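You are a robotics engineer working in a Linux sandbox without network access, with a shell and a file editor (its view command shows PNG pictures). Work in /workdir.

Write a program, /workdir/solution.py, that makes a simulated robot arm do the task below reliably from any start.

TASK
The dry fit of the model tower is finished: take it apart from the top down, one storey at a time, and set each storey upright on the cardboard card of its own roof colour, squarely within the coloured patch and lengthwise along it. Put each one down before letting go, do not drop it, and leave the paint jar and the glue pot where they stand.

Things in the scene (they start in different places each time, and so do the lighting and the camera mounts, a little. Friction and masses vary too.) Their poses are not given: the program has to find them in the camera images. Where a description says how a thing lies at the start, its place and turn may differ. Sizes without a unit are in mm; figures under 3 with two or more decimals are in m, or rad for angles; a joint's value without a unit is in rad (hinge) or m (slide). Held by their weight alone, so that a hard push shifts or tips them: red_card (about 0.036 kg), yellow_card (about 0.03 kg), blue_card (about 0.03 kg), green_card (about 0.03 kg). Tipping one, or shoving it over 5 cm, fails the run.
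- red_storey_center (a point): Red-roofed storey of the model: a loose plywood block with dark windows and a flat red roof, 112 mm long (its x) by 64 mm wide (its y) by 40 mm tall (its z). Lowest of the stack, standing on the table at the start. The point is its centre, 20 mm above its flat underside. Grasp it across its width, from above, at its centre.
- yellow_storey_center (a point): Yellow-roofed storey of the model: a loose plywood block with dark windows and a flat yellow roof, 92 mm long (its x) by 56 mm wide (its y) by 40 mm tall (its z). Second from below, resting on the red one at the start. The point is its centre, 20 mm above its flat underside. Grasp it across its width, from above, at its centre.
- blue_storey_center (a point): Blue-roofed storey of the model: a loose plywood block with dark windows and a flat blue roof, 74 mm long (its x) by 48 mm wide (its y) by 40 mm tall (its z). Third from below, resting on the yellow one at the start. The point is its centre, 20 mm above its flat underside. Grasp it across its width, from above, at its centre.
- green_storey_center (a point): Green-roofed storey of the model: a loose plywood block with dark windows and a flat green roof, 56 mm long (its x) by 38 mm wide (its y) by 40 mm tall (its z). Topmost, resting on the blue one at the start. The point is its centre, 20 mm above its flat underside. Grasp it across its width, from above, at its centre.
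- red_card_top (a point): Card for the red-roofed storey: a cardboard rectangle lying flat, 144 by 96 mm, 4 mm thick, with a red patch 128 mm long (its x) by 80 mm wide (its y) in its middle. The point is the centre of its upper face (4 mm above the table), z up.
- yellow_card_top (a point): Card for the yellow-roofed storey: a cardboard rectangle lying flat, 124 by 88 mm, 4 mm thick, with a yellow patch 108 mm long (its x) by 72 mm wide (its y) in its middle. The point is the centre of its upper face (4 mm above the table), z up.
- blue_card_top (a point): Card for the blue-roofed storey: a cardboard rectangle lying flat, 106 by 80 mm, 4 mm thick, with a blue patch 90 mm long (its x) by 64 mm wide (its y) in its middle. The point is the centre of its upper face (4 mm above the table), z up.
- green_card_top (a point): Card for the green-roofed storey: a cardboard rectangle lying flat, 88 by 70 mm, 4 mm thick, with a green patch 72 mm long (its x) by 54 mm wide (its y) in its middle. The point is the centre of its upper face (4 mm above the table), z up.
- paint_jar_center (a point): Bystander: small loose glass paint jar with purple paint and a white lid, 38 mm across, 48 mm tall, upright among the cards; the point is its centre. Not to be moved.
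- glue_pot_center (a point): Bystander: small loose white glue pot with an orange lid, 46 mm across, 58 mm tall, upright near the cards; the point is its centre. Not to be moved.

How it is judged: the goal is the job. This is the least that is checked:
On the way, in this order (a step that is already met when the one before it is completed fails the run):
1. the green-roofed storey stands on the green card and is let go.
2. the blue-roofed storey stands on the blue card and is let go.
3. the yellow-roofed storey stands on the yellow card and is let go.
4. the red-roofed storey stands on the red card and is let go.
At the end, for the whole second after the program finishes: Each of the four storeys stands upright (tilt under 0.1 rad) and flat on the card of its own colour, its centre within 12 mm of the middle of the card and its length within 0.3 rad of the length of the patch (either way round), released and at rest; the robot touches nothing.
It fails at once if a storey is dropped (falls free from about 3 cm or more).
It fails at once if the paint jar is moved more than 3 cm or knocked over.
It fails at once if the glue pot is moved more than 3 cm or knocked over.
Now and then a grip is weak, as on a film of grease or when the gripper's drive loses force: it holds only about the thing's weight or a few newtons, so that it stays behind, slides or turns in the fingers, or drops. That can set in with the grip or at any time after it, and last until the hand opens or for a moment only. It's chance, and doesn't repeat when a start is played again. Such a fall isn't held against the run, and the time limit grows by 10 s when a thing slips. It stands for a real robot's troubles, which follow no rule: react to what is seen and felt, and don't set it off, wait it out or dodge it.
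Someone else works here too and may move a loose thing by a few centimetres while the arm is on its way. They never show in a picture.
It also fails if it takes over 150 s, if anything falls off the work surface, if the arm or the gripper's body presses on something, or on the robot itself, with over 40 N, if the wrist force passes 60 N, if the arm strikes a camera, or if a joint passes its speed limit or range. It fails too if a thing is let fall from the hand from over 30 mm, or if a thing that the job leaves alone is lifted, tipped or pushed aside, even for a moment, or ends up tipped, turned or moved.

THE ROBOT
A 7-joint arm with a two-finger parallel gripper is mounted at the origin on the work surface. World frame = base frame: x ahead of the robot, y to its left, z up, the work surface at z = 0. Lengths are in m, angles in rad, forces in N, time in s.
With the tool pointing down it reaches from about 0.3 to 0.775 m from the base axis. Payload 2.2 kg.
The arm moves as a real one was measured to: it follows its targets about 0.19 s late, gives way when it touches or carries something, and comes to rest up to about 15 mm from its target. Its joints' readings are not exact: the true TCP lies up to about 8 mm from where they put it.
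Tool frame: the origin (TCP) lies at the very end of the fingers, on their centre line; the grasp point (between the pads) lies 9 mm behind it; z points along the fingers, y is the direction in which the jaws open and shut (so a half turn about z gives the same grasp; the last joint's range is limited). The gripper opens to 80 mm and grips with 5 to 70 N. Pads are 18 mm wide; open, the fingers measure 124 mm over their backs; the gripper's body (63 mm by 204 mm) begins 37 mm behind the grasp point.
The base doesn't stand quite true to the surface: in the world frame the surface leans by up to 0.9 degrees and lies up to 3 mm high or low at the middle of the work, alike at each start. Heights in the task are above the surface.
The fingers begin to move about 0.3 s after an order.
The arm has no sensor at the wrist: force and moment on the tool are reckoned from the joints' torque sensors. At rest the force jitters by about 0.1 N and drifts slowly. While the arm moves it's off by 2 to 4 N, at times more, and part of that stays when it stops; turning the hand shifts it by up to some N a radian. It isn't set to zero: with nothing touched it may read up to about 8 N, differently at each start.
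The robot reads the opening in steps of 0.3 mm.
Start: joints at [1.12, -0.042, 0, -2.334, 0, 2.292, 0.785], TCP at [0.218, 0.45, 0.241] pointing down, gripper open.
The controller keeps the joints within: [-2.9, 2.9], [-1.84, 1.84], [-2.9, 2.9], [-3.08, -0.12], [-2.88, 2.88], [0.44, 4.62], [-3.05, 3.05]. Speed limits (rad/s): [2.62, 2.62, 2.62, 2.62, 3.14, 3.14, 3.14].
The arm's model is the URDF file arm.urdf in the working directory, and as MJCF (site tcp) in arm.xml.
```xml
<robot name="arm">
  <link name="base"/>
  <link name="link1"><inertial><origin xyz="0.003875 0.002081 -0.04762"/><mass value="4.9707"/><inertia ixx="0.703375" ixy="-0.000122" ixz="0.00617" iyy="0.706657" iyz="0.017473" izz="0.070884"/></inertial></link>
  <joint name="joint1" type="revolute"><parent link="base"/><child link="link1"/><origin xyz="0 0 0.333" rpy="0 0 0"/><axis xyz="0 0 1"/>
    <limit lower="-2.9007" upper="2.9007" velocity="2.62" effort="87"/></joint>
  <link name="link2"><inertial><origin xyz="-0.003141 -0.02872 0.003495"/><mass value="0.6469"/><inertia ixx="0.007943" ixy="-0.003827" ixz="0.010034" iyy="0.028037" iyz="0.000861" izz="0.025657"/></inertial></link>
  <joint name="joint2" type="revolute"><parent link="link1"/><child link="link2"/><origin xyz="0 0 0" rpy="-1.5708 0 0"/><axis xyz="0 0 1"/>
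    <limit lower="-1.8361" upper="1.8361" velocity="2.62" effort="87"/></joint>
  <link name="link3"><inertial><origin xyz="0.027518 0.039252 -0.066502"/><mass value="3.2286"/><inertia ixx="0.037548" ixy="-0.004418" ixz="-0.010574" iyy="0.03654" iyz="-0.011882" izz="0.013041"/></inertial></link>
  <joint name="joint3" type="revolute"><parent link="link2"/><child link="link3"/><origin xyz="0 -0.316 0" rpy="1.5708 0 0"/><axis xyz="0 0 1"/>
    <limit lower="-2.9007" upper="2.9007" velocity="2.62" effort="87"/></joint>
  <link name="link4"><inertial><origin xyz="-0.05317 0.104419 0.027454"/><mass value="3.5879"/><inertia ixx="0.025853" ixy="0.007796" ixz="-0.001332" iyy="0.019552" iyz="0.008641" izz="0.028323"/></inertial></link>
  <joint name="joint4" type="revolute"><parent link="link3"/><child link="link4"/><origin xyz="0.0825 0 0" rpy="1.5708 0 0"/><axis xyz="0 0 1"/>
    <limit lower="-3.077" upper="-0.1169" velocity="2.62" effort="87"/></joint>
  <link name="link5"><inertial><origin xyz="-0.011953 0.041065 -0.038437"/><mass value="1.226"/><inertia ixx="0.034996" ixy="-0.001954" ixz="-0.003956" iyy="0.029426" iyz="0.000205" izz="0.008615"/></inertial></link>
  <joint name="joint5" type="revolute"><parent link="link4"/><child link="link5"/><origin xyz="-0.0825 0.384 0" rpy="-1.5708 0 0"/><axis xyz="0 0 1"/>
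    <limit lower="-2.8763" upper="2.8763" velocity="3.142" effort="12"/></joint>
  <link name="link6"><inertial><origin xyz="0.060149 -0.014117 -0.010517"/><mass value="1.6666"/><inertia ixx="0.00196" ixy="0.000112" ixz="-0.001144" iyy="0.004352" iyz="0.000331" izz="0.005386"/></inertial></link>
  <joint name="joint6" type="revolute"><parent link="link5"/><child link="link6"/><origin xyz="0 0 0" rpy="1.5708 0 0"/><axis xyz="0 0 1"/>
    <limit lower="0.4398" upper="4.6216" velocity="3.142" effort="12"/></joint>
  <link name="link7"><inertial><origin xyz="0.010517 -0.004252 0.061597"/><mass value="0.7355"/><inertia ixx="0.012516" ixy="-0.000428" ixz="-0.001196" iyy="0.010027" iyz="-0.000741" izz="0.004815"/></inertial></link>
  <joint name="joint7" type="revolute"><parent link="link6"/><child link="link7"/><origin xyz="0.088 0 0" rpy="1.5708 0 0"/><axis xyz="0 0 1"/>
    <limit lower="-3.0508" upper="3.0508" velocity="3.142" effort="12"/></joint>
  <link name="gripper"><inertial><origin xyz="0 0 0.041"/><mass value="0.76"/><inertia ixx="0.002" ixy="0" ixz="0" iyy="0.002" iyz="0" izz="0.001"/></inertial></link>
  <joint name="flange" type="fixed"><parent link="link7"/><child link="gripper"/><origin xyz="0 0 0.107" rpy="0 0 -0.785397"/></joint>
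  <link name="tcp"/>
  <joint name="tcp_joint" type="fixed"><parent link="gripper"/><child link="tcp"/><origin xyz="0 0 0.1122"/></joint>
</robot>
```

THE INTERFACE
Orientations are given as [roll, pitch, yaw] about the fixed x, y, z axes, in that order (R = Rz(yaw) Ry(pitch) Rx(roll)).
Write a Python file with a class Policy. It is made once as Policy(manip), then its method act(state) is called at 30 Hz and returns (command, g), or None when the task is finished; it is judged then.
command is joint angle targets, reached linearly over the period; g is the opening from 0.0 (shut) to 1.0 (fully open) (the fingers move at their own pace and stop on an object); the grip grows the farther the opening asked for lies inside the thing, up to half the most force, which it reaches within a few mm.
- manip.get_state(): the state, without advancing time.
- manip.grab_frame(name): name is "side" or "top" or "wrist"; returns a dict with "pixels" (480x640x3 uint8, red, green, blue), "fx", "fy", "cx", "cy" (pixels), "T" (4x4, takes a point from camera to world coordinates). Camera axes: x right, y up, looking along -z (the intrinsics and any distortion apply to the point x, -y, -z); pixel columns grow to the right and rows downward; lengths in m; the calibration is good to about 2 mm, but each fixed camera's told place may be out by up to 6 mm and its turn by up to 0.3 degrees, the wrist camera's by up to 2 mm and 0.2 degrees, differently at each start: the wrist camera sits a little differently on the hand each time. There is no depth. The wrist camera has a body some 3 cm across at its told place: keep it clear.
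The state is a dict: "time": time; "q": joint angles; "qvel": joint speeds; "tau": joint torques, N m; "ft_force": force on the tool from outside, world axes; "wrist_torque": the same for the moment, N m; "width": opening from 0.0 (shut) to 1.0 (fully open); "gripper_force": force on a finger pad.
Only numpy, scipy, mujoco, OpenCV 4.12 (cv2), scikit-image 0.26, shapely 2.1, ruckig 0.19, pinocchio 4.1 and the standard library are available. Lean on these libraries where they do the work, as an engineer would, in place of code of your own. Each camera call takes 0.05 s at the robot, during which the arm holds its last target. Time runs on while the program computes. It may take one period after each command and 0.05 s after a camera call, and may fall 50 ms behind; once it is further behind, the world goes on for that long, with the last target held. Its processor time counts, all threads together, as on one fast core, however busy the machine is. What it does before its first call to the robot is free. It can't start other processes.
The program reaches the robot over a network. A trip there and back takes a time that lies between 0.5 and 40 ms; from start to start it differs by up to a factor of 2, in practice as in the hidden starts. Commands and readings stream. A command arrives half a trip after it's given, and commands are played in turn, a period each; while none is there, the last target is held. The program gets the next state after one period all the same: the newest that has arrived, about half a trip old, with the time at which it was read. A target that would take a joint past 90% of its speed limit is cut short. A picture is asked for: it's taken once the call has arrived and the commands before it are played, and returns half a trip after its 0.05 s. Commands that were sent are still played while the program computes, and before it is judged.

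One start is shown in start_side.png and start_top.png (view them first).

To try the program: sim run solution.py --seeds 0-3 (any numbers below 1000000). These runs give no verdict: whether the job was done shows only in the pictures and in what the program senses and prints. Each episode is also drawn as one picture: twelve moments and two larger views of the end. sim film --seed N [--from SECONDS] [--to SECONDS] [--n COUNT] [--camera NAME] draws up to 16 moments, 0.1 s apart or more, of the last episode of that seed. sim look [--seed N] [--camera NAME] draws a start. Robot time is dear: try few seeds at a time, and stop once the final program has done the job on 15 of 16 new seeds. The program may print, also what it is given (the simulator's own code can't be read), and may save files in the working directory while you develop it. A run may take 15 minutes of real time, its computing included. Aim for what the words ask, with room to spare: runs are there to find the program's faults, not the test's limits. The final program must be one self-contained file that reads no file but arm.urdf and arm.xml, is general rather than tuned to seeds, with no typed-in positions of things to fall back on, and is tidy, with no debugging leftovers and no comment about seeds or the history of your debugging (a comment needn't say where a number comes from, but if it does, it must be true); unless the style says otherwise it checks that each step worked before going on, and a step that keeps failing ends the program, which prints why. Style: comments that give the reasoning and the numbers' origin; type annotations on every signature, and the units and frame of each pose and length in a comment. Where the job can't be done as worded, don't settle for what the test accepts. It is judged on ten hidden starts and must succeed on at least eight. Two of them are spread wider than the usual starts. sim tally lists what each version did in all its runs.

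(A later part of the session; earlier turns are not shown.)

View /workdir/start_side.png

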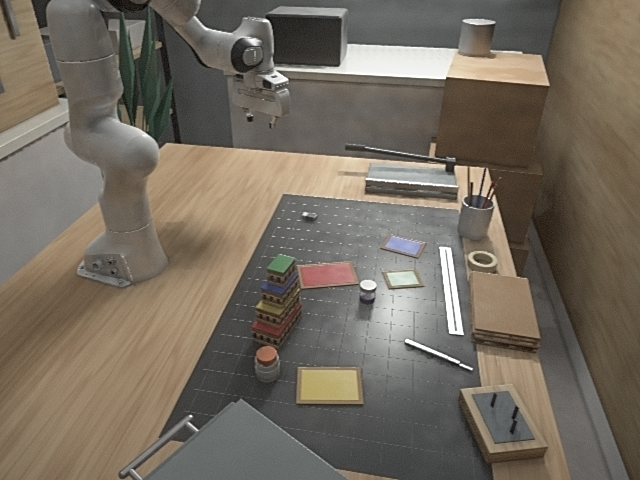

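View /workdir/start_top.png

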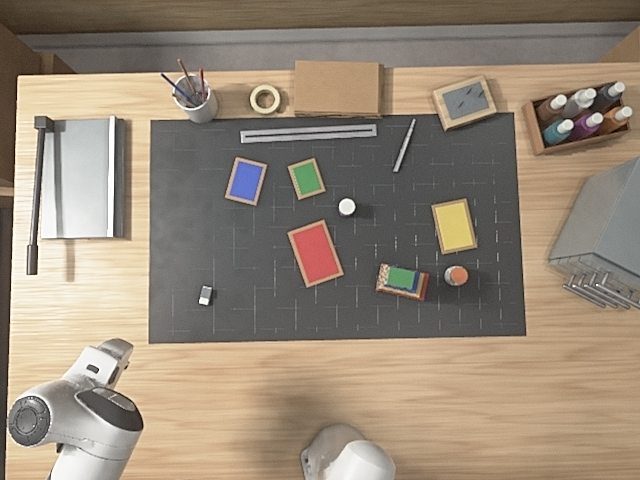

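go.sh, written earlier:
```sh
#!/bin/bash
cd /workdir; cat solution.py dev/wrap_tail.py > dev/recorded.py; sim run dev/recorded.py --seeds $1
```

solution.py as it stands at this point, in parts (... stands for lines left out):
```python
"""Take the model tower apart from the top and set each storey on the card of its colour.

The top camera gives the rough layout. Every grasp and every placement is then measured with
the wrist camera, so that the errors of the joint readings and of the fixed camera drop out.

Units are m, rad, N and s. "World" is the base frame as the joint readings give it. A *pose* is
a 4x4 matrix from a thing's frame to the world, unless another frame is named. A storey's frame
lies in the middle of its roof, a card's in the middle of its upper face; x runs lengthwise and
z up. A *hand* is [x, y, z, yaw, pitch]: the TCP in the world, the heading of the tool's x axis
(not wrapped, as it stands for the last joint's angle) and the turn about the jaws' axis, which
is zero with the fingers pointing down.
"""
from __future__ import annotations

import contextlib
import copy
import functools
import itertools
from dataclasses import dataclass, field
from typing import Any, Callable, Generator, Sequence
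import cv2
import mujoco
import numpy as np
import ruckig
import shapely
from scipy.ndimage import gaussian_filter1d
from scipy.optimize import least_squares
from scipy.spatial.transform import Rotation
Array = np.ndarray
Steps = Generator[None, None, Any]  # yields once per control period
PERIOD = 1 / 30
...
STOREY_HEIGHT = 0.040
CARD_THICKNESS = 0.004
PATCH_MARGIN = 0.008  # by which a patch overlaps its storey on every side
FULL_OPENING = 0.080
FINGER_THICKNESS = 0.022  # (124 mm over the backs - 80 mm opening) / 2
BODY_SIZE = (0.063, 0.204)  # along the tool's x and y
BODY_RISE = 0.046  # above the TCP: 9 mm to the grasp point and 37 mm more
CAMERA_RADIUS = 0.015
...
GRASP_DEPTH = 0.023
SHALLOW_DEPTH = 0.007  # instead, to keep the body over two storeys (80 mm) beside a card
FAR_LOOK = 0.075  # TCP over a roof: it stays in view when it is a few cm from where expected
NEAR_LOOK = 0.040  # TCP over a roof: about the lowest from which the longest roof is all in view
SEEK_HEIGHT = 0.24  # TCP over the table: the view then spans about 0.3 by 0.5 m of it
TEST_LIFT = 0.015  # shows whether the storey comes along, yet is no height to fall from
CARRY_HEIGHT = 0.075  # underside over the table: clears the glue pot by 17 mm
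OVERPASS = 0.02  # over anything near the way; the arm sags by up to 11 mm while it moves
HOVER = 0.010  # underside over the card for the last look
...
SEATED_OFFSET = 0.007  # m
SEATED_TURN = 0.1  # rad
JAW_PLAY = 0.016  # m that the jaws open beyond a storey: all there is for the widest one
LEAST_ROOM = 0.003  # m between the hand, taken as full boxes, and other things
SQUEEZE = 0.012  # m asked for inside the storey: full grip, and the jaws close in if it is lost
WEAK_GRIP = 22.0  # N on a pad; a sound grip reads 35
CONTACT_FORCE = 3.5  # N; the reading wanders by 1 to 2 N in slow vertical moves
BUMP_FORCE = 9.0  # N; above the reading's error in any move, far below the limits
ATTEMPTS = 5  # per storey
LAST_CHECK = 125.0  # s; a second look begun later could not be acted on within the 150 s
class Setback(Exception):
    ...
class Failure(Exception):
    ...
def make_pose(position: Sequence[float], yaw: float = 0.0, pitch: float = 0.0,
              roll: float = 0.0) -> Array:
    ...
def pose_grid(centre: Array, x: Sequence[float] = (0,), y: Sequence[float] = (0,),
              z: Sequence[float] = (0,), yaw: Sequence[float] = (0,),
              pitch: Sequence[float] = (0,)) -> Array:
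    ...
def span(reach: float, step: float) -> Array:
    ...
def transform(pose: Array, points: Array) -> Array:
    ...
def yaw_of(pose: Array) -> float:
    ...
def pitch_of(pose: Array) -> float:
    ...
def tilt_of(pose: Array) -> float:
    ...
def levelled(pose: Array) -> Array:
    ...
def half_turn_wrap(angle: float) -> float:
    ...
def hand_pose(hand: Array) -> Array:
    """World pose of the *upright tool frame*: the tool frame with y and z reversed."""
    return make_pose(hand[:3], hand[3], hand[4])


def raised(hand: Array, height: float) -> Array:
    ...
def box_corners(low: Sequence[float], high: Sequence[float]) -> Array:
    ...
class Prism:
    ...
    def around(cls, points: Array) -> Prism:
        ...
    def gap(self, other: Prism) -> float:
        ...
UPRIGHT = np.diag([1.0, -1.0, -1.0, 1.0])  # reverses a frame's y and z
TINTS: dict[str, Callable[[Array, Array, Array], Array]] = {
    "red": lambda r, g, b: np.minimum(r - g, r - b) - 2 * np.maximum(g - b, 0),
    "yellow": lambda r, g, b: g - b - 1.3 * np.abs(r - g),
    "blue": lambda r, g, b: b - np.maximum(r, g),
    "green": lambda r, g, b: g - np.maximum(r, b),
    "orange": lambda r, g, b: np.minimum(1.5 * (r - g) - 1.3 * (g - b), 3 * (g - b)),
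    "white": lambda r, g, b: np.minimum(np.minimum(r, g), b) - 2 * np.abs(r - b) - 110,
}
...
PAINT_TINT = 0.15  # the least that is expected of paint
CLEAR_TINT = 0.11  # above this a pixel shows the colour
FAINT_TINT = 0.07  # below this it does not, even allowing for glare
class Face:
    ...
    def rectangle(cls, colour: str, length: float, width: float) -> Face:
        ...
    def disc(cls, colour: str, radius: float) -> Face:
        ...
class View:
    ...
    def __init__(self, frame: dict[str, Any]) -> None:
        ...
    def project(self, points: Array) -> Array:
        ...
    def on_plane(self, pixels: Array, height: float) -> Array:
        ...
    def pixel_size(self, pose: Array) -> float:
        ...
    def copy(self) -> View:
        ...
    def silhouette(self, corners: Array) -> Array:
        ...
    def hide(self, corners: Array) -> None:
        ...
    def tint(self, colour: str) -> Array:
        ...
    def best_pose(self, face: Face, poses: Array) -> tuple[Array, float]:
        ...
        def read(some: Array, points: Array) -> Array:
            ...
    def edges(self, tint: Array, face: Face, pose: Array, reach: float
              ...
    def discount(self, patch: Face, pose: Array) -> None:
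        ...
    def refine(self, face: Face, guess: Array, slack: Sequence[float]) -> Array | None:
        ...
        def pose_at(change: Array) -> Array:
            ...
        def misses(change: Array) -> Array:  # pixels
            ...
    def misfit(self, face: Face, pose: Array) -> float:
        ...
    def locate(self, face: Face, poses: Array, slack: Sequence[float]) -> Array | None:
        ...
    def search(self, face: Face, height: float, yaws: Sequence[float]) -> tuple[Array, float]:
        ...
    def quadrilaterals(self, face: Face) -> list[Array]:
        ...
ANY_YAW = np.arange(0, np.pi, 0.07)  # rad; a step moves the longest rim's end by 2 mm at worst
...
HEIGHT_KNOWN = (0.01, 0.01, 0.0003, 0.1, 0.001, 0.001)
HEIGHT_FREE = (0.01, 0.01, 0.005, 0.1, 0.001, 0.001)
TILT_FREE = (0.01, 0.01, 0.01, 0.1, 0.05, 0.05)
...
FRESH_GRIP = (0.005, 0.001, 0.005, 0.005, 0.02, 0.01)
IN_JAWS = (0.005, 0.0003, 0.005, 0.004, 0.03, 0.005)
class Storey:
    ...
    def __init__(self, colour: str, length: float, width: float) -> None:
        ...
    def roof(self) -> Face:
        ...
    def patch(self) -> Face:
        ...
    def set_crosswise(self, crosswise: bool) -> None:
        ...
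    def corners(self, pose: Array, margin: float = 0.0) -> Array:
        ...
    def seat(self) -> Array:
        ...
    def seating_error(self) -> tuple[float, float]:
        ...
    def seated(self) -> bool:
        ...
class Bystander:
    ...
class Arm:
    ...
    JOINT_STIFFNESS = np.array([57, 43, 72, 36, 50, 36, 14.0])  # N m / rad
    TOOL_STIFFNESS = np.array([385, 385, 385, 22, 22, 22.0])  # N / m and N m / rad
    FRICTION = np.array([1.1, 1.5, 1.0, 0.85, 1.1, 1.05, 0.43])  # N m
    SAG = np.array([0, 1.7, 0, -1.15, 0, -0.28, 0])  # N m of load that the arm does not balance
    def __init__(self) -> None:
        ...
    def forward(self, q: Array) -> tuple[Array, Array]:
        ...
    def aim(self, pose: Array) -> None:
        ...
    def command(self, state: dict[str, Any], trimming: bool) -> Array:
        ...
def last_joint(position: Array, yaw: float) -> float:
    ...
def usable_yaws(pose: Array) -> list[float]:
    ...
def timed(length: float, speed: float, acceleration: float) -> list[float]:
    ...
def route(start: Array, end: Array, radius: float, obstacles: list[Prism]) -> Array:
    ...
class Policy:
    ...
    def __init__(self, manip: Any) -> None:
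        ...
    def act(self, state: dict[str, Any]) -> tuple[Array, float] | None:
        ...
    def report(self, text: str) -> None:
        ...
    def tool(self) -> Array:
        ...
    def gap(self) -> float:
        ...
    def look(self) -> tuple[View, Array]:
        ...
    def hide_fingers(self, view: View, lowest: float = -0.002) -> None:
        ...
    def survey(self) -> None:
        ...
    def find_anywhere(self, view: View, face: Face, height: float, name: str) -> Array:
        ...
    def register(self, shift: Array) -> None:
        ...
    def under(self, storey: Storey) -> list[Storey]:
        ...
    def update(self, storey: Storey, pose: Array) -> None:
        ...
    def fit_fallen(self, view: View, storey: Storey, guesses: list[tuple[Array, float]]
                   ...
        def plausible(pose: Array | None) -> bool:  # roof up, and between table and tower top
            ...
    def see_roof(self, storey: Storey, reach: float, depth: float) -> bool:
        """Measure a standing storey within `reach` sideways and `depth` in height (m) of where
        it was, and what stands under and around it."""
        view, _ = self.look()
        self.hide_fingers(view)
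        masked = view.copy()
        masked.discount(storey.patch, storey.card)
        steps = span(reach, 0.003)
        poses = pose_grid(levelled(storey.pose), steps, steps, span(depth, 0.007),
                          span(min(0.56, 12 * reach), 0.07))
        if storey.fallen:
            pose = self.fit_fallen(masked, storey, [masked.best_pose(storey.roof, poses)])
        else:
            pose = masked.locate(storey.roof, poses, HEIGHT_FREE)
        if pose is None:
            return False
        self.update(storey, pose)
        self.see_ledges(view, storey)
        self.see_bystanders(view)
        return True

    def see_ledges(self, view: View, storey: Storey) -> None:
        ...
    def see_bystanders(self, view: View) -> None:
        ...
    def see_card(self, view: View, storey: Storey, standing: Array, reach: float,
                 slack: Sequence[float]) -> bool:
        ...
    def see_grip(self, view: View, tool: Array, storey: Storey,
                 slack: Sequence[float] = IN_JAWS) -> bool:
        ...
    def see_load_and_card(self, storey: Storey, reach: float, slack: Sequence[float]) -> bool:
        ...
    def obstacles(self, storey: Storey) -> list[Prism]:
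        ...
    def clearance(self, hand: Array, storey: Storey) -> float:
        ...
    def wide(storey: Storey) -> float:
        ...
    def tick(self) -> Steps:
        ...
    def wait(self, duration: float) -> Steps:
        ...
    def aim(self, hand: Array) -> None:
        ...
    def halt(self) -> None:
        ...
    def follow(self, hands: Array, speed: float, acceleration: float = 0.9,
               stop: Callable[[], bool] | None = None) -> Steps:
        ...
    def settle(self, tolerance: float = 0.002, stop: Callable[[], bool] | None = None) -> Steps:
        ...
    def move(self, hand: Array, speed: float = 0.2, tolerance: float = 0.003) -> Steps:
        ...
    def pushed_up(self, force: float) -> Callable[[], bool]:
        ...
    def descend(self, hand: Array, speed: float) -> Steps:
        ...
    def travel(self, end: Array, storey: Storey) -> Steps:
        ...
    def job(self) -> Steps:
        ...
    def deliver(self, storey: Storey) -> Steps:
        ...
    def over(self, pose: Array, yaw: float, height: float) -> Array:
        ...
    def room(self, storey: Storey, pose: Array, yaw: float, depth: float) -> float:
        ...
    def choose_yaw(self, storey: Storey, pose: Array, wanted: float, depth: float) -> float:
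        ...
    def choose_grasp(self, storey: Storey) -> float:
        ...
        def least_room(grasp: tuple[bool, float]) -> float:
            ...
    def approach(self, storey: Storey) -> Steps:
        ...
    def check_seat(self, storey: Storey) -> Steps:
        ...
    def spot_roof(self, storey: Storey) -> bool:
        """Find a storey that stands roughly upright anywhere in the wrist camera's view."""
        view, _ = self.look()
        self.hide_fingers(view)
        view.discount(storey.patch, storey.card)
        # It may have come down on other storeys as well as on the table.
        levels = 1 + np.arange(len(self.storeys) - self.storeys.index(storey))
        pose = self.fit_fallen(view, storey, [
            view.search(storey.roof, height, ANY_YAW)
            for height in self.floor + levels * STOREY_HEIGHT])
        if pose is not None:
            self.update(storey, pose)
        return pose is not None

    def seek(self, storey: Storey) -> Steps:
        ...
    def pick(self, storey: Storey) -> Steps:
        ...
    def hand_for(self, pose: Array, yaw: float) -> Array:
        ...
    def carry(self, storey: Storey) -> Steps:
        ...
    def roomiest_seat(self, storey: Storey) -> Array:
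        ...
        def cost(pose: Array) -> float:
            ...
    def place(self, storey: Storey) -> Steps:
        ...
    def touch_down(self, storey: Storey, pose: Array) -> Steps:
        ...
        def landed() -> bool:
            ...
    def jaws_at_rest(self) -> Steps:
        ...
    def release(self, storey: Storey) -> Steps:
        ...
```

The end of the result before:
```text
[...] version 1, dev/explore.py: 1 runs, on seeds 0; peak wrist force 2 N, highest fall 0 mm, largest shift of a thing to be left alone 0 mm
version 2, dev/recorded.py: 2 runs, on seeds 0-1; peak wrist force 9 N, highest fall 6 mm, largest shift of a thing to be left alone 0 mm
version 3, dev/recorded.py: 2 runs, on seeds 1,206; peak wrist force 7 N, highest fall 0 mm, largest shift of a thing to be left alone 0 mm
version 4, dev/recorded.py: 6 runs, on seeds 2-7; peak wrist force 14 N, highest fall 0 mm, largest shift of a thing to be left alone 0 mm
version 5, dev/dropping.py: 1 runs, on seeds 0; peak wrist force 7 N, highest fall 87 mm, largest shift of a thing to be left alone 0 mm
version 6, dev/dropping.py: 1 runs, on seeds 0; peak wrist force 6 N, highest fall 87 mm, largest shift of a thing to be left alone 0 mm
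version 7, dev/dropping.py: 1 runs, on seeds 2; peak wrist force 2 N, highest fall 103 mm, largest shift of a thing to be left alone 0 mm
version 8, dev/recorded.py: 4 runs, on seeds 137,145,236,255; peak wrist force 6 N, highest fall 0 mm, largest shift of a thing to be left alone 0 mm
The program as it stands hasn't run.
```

```bash
cd /workdir && sed -n 885,990p solution.py; sed -n 318,324p solution.py; awk 'length>100{print FILENAME": "FNR": "length}' solution.py
```

```text
        """Ask for the hand to stay where it has got to, bearing lightly on what it has met."""
        self.aim(raised(np.r_[self.tool()[:3, 3], self.hand[3:]], -0.001))

    def follow(self, hands: Array, speed: float, acceleration: float = 0.9,
               stop: Callable[[], bool] | None = None) -> Steps:
        """Move through hands (n, 5) at `speed` (m/s); returns True if `stop` ended it early."""
        hands = np.vstack([self.hand, hands])
        steps = np.diff(hands, axis=0) * [1, 1, 1, 0.25, 0.3]  # m that a rad counts for
        along = np.r_[0, np.cumsum(np.linalg.norm(steps, axis=1))]
        for distance in timed(along[-1], speed, acceleration):
            self.aim(np.array([np.interp(distance, along, column) for column in hands.T]))
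            yield from self.tick()
            if stop and stop():
                return True
        return False

    def settle(self, tolerance: float = 0.002, stop: Callable[[], bool] | None = None) -> Steps:
        """Wait until the hand rests within `tolerance` (m); returns True if `stop` ended it."""
        for count in range(45):
            yield from self.tick()
            if stop and stop():
                return True
            error = np.linalg.norm(self.tool()[:3, 3] - self.hand[:3])
            if count >= 5 and error < tolerance and np.abs(self.state["qvel"]).max() < 0.025:
                break
        return False

    def move(self, hand: Array, speed: float = 0.2, tolerance: float = 0.003) -> Steps:
        """Go straight to `hand` and come to rest there."""
        yield from self.follow(hand, speed)
        yield from self.settle(tolerance)

    def pushed_up(self, force: float) -> Callable[[], bool]:
        """A test for whether the upward force on the tool has grown by `force` (N) since now."""
        before = self.state["ft_force"][2]
        return lambda: self.state["ft_force"][2] - before > force

    def descend(self, hand: Array, speed: float) -> Steps:
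        """Go straight down to `hand`; returns False, having stopped, if something is in the way."""
        bump = self.pushed_up(BUMP_FORCE)
        if (yield from self.follow(hand, speed, 0.5, bump)) or (yield from self.settle(stop=bump)):
            self.halt()
            return False
        return True

    def travel(self, end: Array, storey: Storey) -> Steps:
        """Go to hand `end` by a safe way, with or without this storey in the jaws."""
        obstacles = self.obstacles(storey)
        if self.held:
            radius = np.hypot(storey.length, storey.width) / 2
            hang = self.tool()[2, 3] - storey.corners(self.tool() @ self.grip)[:, 2].min()
            way = route(self.hand[:2], end[:2], radius, obstacles)
        else:
            radius, hang = 0.07, 0.01
            obstacles.append(Prism.around(storey.corners(storey.pose)))
            way = route(self.hand[:2], end[:2], radius, [])
        # Stay high enough for what is near the way, with 35 mm to the side for the arm's lag.
        lowest = np.full(len(way), self.floor + CARRY_HEIGHT + hang)
        for obstacle in obstacles:
            distance = shapely.distance(obstacle.outline, shapely.points(way)) - 0.035
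            for extent, below in ((radius, hang), (np.hypot(*BODY_SIZE) / 2, -BODY_RISE)):
                near = distance < extent
                lowest[near] = np.maximum(lowest[near], obstacle.top + OVERPASS + below)
        hands = np.linspace(self.hand, end, len(way))
        hands[:, :2] = way
        heights = lowest if self.held else np.maximum(lowest, hands[:, 2])
        pace = max(np.linalg.norm(np.diff(way, axis=0), axis=1).mean(), 0.001)  # m per point
        index = np.arange(len(way))
        heights = (heights - 0.6 * pace * np.abs(index[:, None] - index)).max(1)  # gentle ramps
        hands[:, 2] = gaussian_filter1d(heights, 0.015 / pace, mode="nearest")
        if hands[0, 2] > self.hand[2] + 0.004:
            yield from self.follow(hands[0], 0.2)
        else:
            hands[:, 2] += (self.hand[2] - hands[0, 2]) * np.linspace(1, 0, len(way))
        hands[:, 2] += max(end[2] - hands[-1, 2], 0) * np.linspace(0, 1, len(way))
        yield from self.follow(hands, 0.3 if self.held else 0.45, 0.6 if self.held else 0.9)
        yield from self.move(end, tolerance=0.005)

    # -- the job

    def job(self) -> Steps:
        """Deliver the storeys from the top down, then make sure that all are still in place."""
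        tool = self.tool()
        self.arm.goal = np.array(self.state["q"])
        self.hand = np.r_[tool[:3, 3], yaw_of(tool), 0.0]
        self.mount = np.linalg.inv(tool) @ self.manip.grab_frame("wrist")["T"]
        self.survey()
        for storey in self.storeys:
            yield from self.deliver(storey)
        for storey in reversed(self.storeys[:-1]):
            if self.state["time"] < LAST_CHECK:
                yield from self.deliver(storey)
        yield from self.move(raised(self.hand, 0.05))
        self.report("all four storeys stand on their cards")

    def deliver(self, storey: Storey) -> Steps:
        """Bring a storey to its card, as often as it takes to see it standing there."""
        self.margin = LEAST_ROOM
        for attempt in range(ATTEMPTS + 1):
            try:
                yield from self.approach(storey)
                if (yield from self.check_seat(storey)):
                    offset, turn = storey.seating_error()
                    self.report(f"{storey.colour} is seated, off by {offset * 1000:.1f} mm"
                                f" and {turn:.3f} rad")
                    return
        profile = cv2.remap(tint, lines, None, cv2.INTER_LINEAR, borderMode=cv2.BORDER_REPLICATE)
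        colours = cv2.remap(self.rgb, lines, None, cv2.INTER_LINEAR)
        # The tint tells which edge is meant; the sharper full colour tells just where it is.
        drop = np.nan_to_num(profile[:, :-8] - profile[:, 8:])
        peak = drop.argmax(1) + 4
        near = np.abs(np.arange(1, len(offsets) - 1) - peak[:, None]) <= 4
        weight = (np.linalg.norm(colours[:, 2:] - colours[:, :-2], axis=2) * near) ** 3 + 1e-6
```

```bash
cd /workdir && python3 - <<'E'
s=open('solution.py').read()
def rep(a,b):
    global s
    assert s.count(a)==1,a
    s=s.replace(a,b)
rep('''        view, _ = self.look()
        self.hide_fingers(view)
        view.discount(storey.patch, storey.card)
        # It may''','''        view, _ = self.look()
        self.hide_fingers(view)
        # A patch that is not masked just where it lies would pass for a roof higher up.
        self.see_card(view, storey, storey.pose, 0.045, HEIGHT_KNOWN)
        view.discount(storey.patch, storey.card)
        # It may''')
rep('''lies in the middle of its roof, a card's in the middle of its upper face; x runs lengthwise and
z up. A *hand* is [x, y, z, yaw, pitch]: the TCP in the world, the heading of the tool's x axis
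(not wrapped, as it stands for the last joint's angle) and the turn about the jaws' axis, which
is zero with the fingers pointing down.
''','''lies in the middle of its roof, a card's in the middle of its upper face; z points up and y the
way the jaws are to shut, as a rule across the width. The *upright tool frame* is the tool frame
with y and z reversed. A *hand* is [x, y, z, yaw, pitch]: the TCP in the world, the heading of
the tool's x axis (not wrapped, as it stands for the last joint's angle) and the turn about the
jaws' axis, which is zero with the fingers pointing down.
''')
rep('''"""World pose of the *upright tool frame*: the tool frame with y and z reversed."""''','''"""World pose of the upright tool frame for a hand."""''')
open('solution.py','w').write(s)
E
cat dev/fuzz.py | head -60; dev/go.sh 242,136,1
```

```text
import sys,glob; sys.path.insert(0,'/workdir/dev')
from replay import *
rng=np.random.default_rng(0);n=ok=0
for r in [f[-11:-4] for f in sorted(glob.glob('dev/rec/*.pkl'))][4:]:
    log,fr=load(r)
    for i in range(3,len(fr),2):
        for k in range(4):
            P=at(fr,i);s=P.storeys[k];v,_=P.look();P.hide_fingers(v);v.discount(s.patch,s.card)
            p=P.fit_fallen(v,s,[]);n+=1
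            if p is not None:
                ok+=1;true=fr[min(i+1,len(fr)-1)]['poses'][k][0]
                if fr[i]['held']!=s.colour and np.linalg.norm(p[:2,3]-true[:2,3])>.025: print(r,i,s.colour,show(p),'vs',show(true),'card',s.card[:2,3]*1000)
print(n,ok)
seed 242: ran (69.62 s, 0.73 s of it while the program computed)
  peaks (forces smoothed over 0.04 s; joint_speed as a share of its limit): {'wrist_N': 5.1, 'joint_speed': 0.44}; upsets: ['green_card was moved 24 mm at 8.3 s']
  printed:
      14.5 s  green is seated, off by 2.1 mm and 0.003 rad
      28.8 s  blue is seated, off by 2.4 mm and 0.013 rad
      31.9 s  yellow: room is tight, so it is grasped near its roof
      43.6 s  yellow is seated, off by 3.0 mm and 0.003 rad
      57.8 s  red is seated, off by 1.9 mm and 0.001 rad
      60.7 s  yellow is seated, off by 2.8 mm and 0.003 rad
      64.5 s  blue is seated, off by 2.4 mm and 0.014 rad
      67.1 s  green is seated, off by 1.9 mm and 0.007 rad
      68.2 s  all four storeys stand on their cards
    rec dev/rec/2217012
seed 136: ran (90.27 s, 0.79 s of it while the program computed)
  peaks (forces smoothed over 0.04 s; joint_speed as a share of its limit): {'wrist_N': 4.11, 'joint_speed': 0.61}; upsets: ['green_card was moved 29 mm at 7.4 s']
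  printed:
       3.9 s  green: room is tight, so it is grasped over its length
      11.4 s  green: it slid in the jaws on lifting
      12.2 s  green: room is tight, so it is grasped over its length
      24.4 s  green is seated, off by 3.2 mm and 0.013 rad
      34.9 s  blue: the grip is weak
      48.2 s  blue is seated, off by 3.3 mm and 0.009 rad
      63.0 s  yellow is seated, off by 2.6 mm and 0.001 rad
      78.5 s  red is seated, off by 1.4 mm and 0.004 rad
      81.3 s  yellow is seated, off by 2.6 mm and 0.002 rad
      84.0 s  blue is seated, off by 3.3 mm and 0.008 rad
      87.8 s  green is seated, off by 3.4 mm and 0.000 rad
      89.0 s  all four storeys stand on their cards
    rec dev/rec/2217511
seed 1: ran (85.45 s, 1.86 s of it while the program computed)
  peaks (forces smoothed over 0.04 s; joint_speed as a share of its limit): {'wrist_N': 3.94, 'joint_speed': 0.6}
  printed:
       9.2 s  green: it slid in the jaws on lifting
      24.2 s  green is seated, off by 1.4 mm and 0.004 rad
      28.0 s  blue: room is tight, so it is grasped near its roof
      39.8 s  blue is seated, off by 3.1 mm and 0.004 rad
      56.0 s  yellow is seated, off by 2.3 mm and 0.006 rad
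      72.2 s  red is seated, off by 2.3 mm and 0.004 rad
      74.8 s  yellow is seated, off by 2.3 mm and 0.003 rad
      78.5 s  blue is seated, off by 3.2 mm and 0.003 rad
      83.0 s  green is seated, off by 1.5 mm and 0.007 rad
      84.1 s  all four storeys stand on their cards
    rec dev/rec/2217246
seed 1 drawn, picture: /workdir/pics/film_21_1.png
seed 136 drawn, picture: /workdir/pics/film_21_136.png
seed 242 drawn, picture: /workdir/pics/film_21_242.png
3 run
```

View /workdir/pics/film_21_242.png

```bash
cd /workdir && sim tally | tail -3
```

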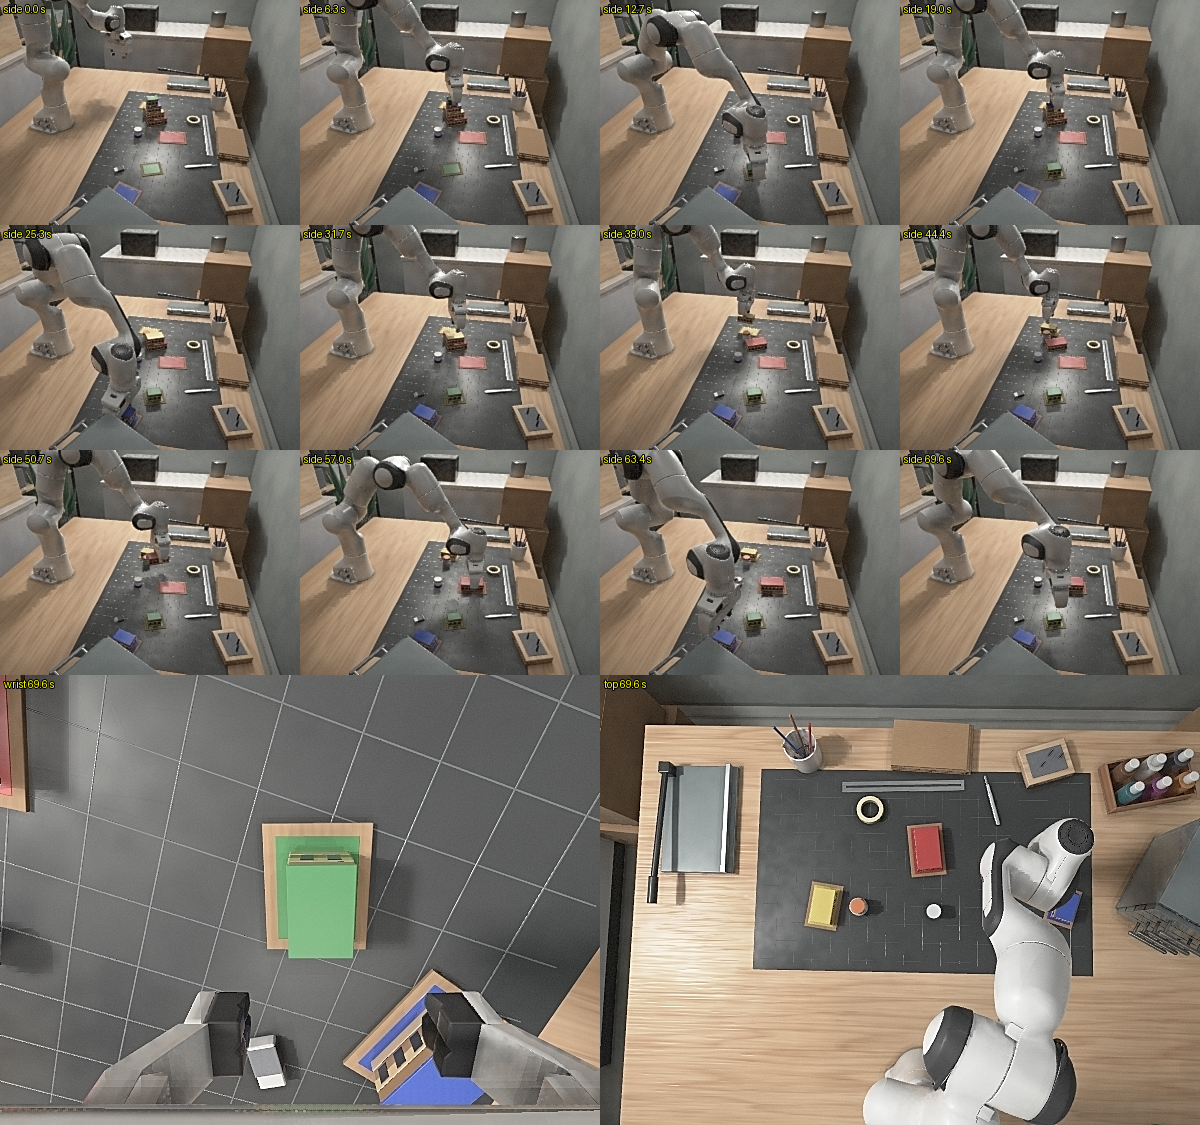

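```text
version 8, dev/recorded.py: 4 runs, on seeds 137,145,236,255; peak wrist force 6 N, highest fall 0 mm, largest shift of a thing to be left alone 0 mm
version 9, dev/recorded.py: 3 runs, on seeds 1,136,242; peak wrist force 5 N, highest fall 0 mm, largest shift of a thing to be left alone 0 mm
The program as it stands hasn't run.
```

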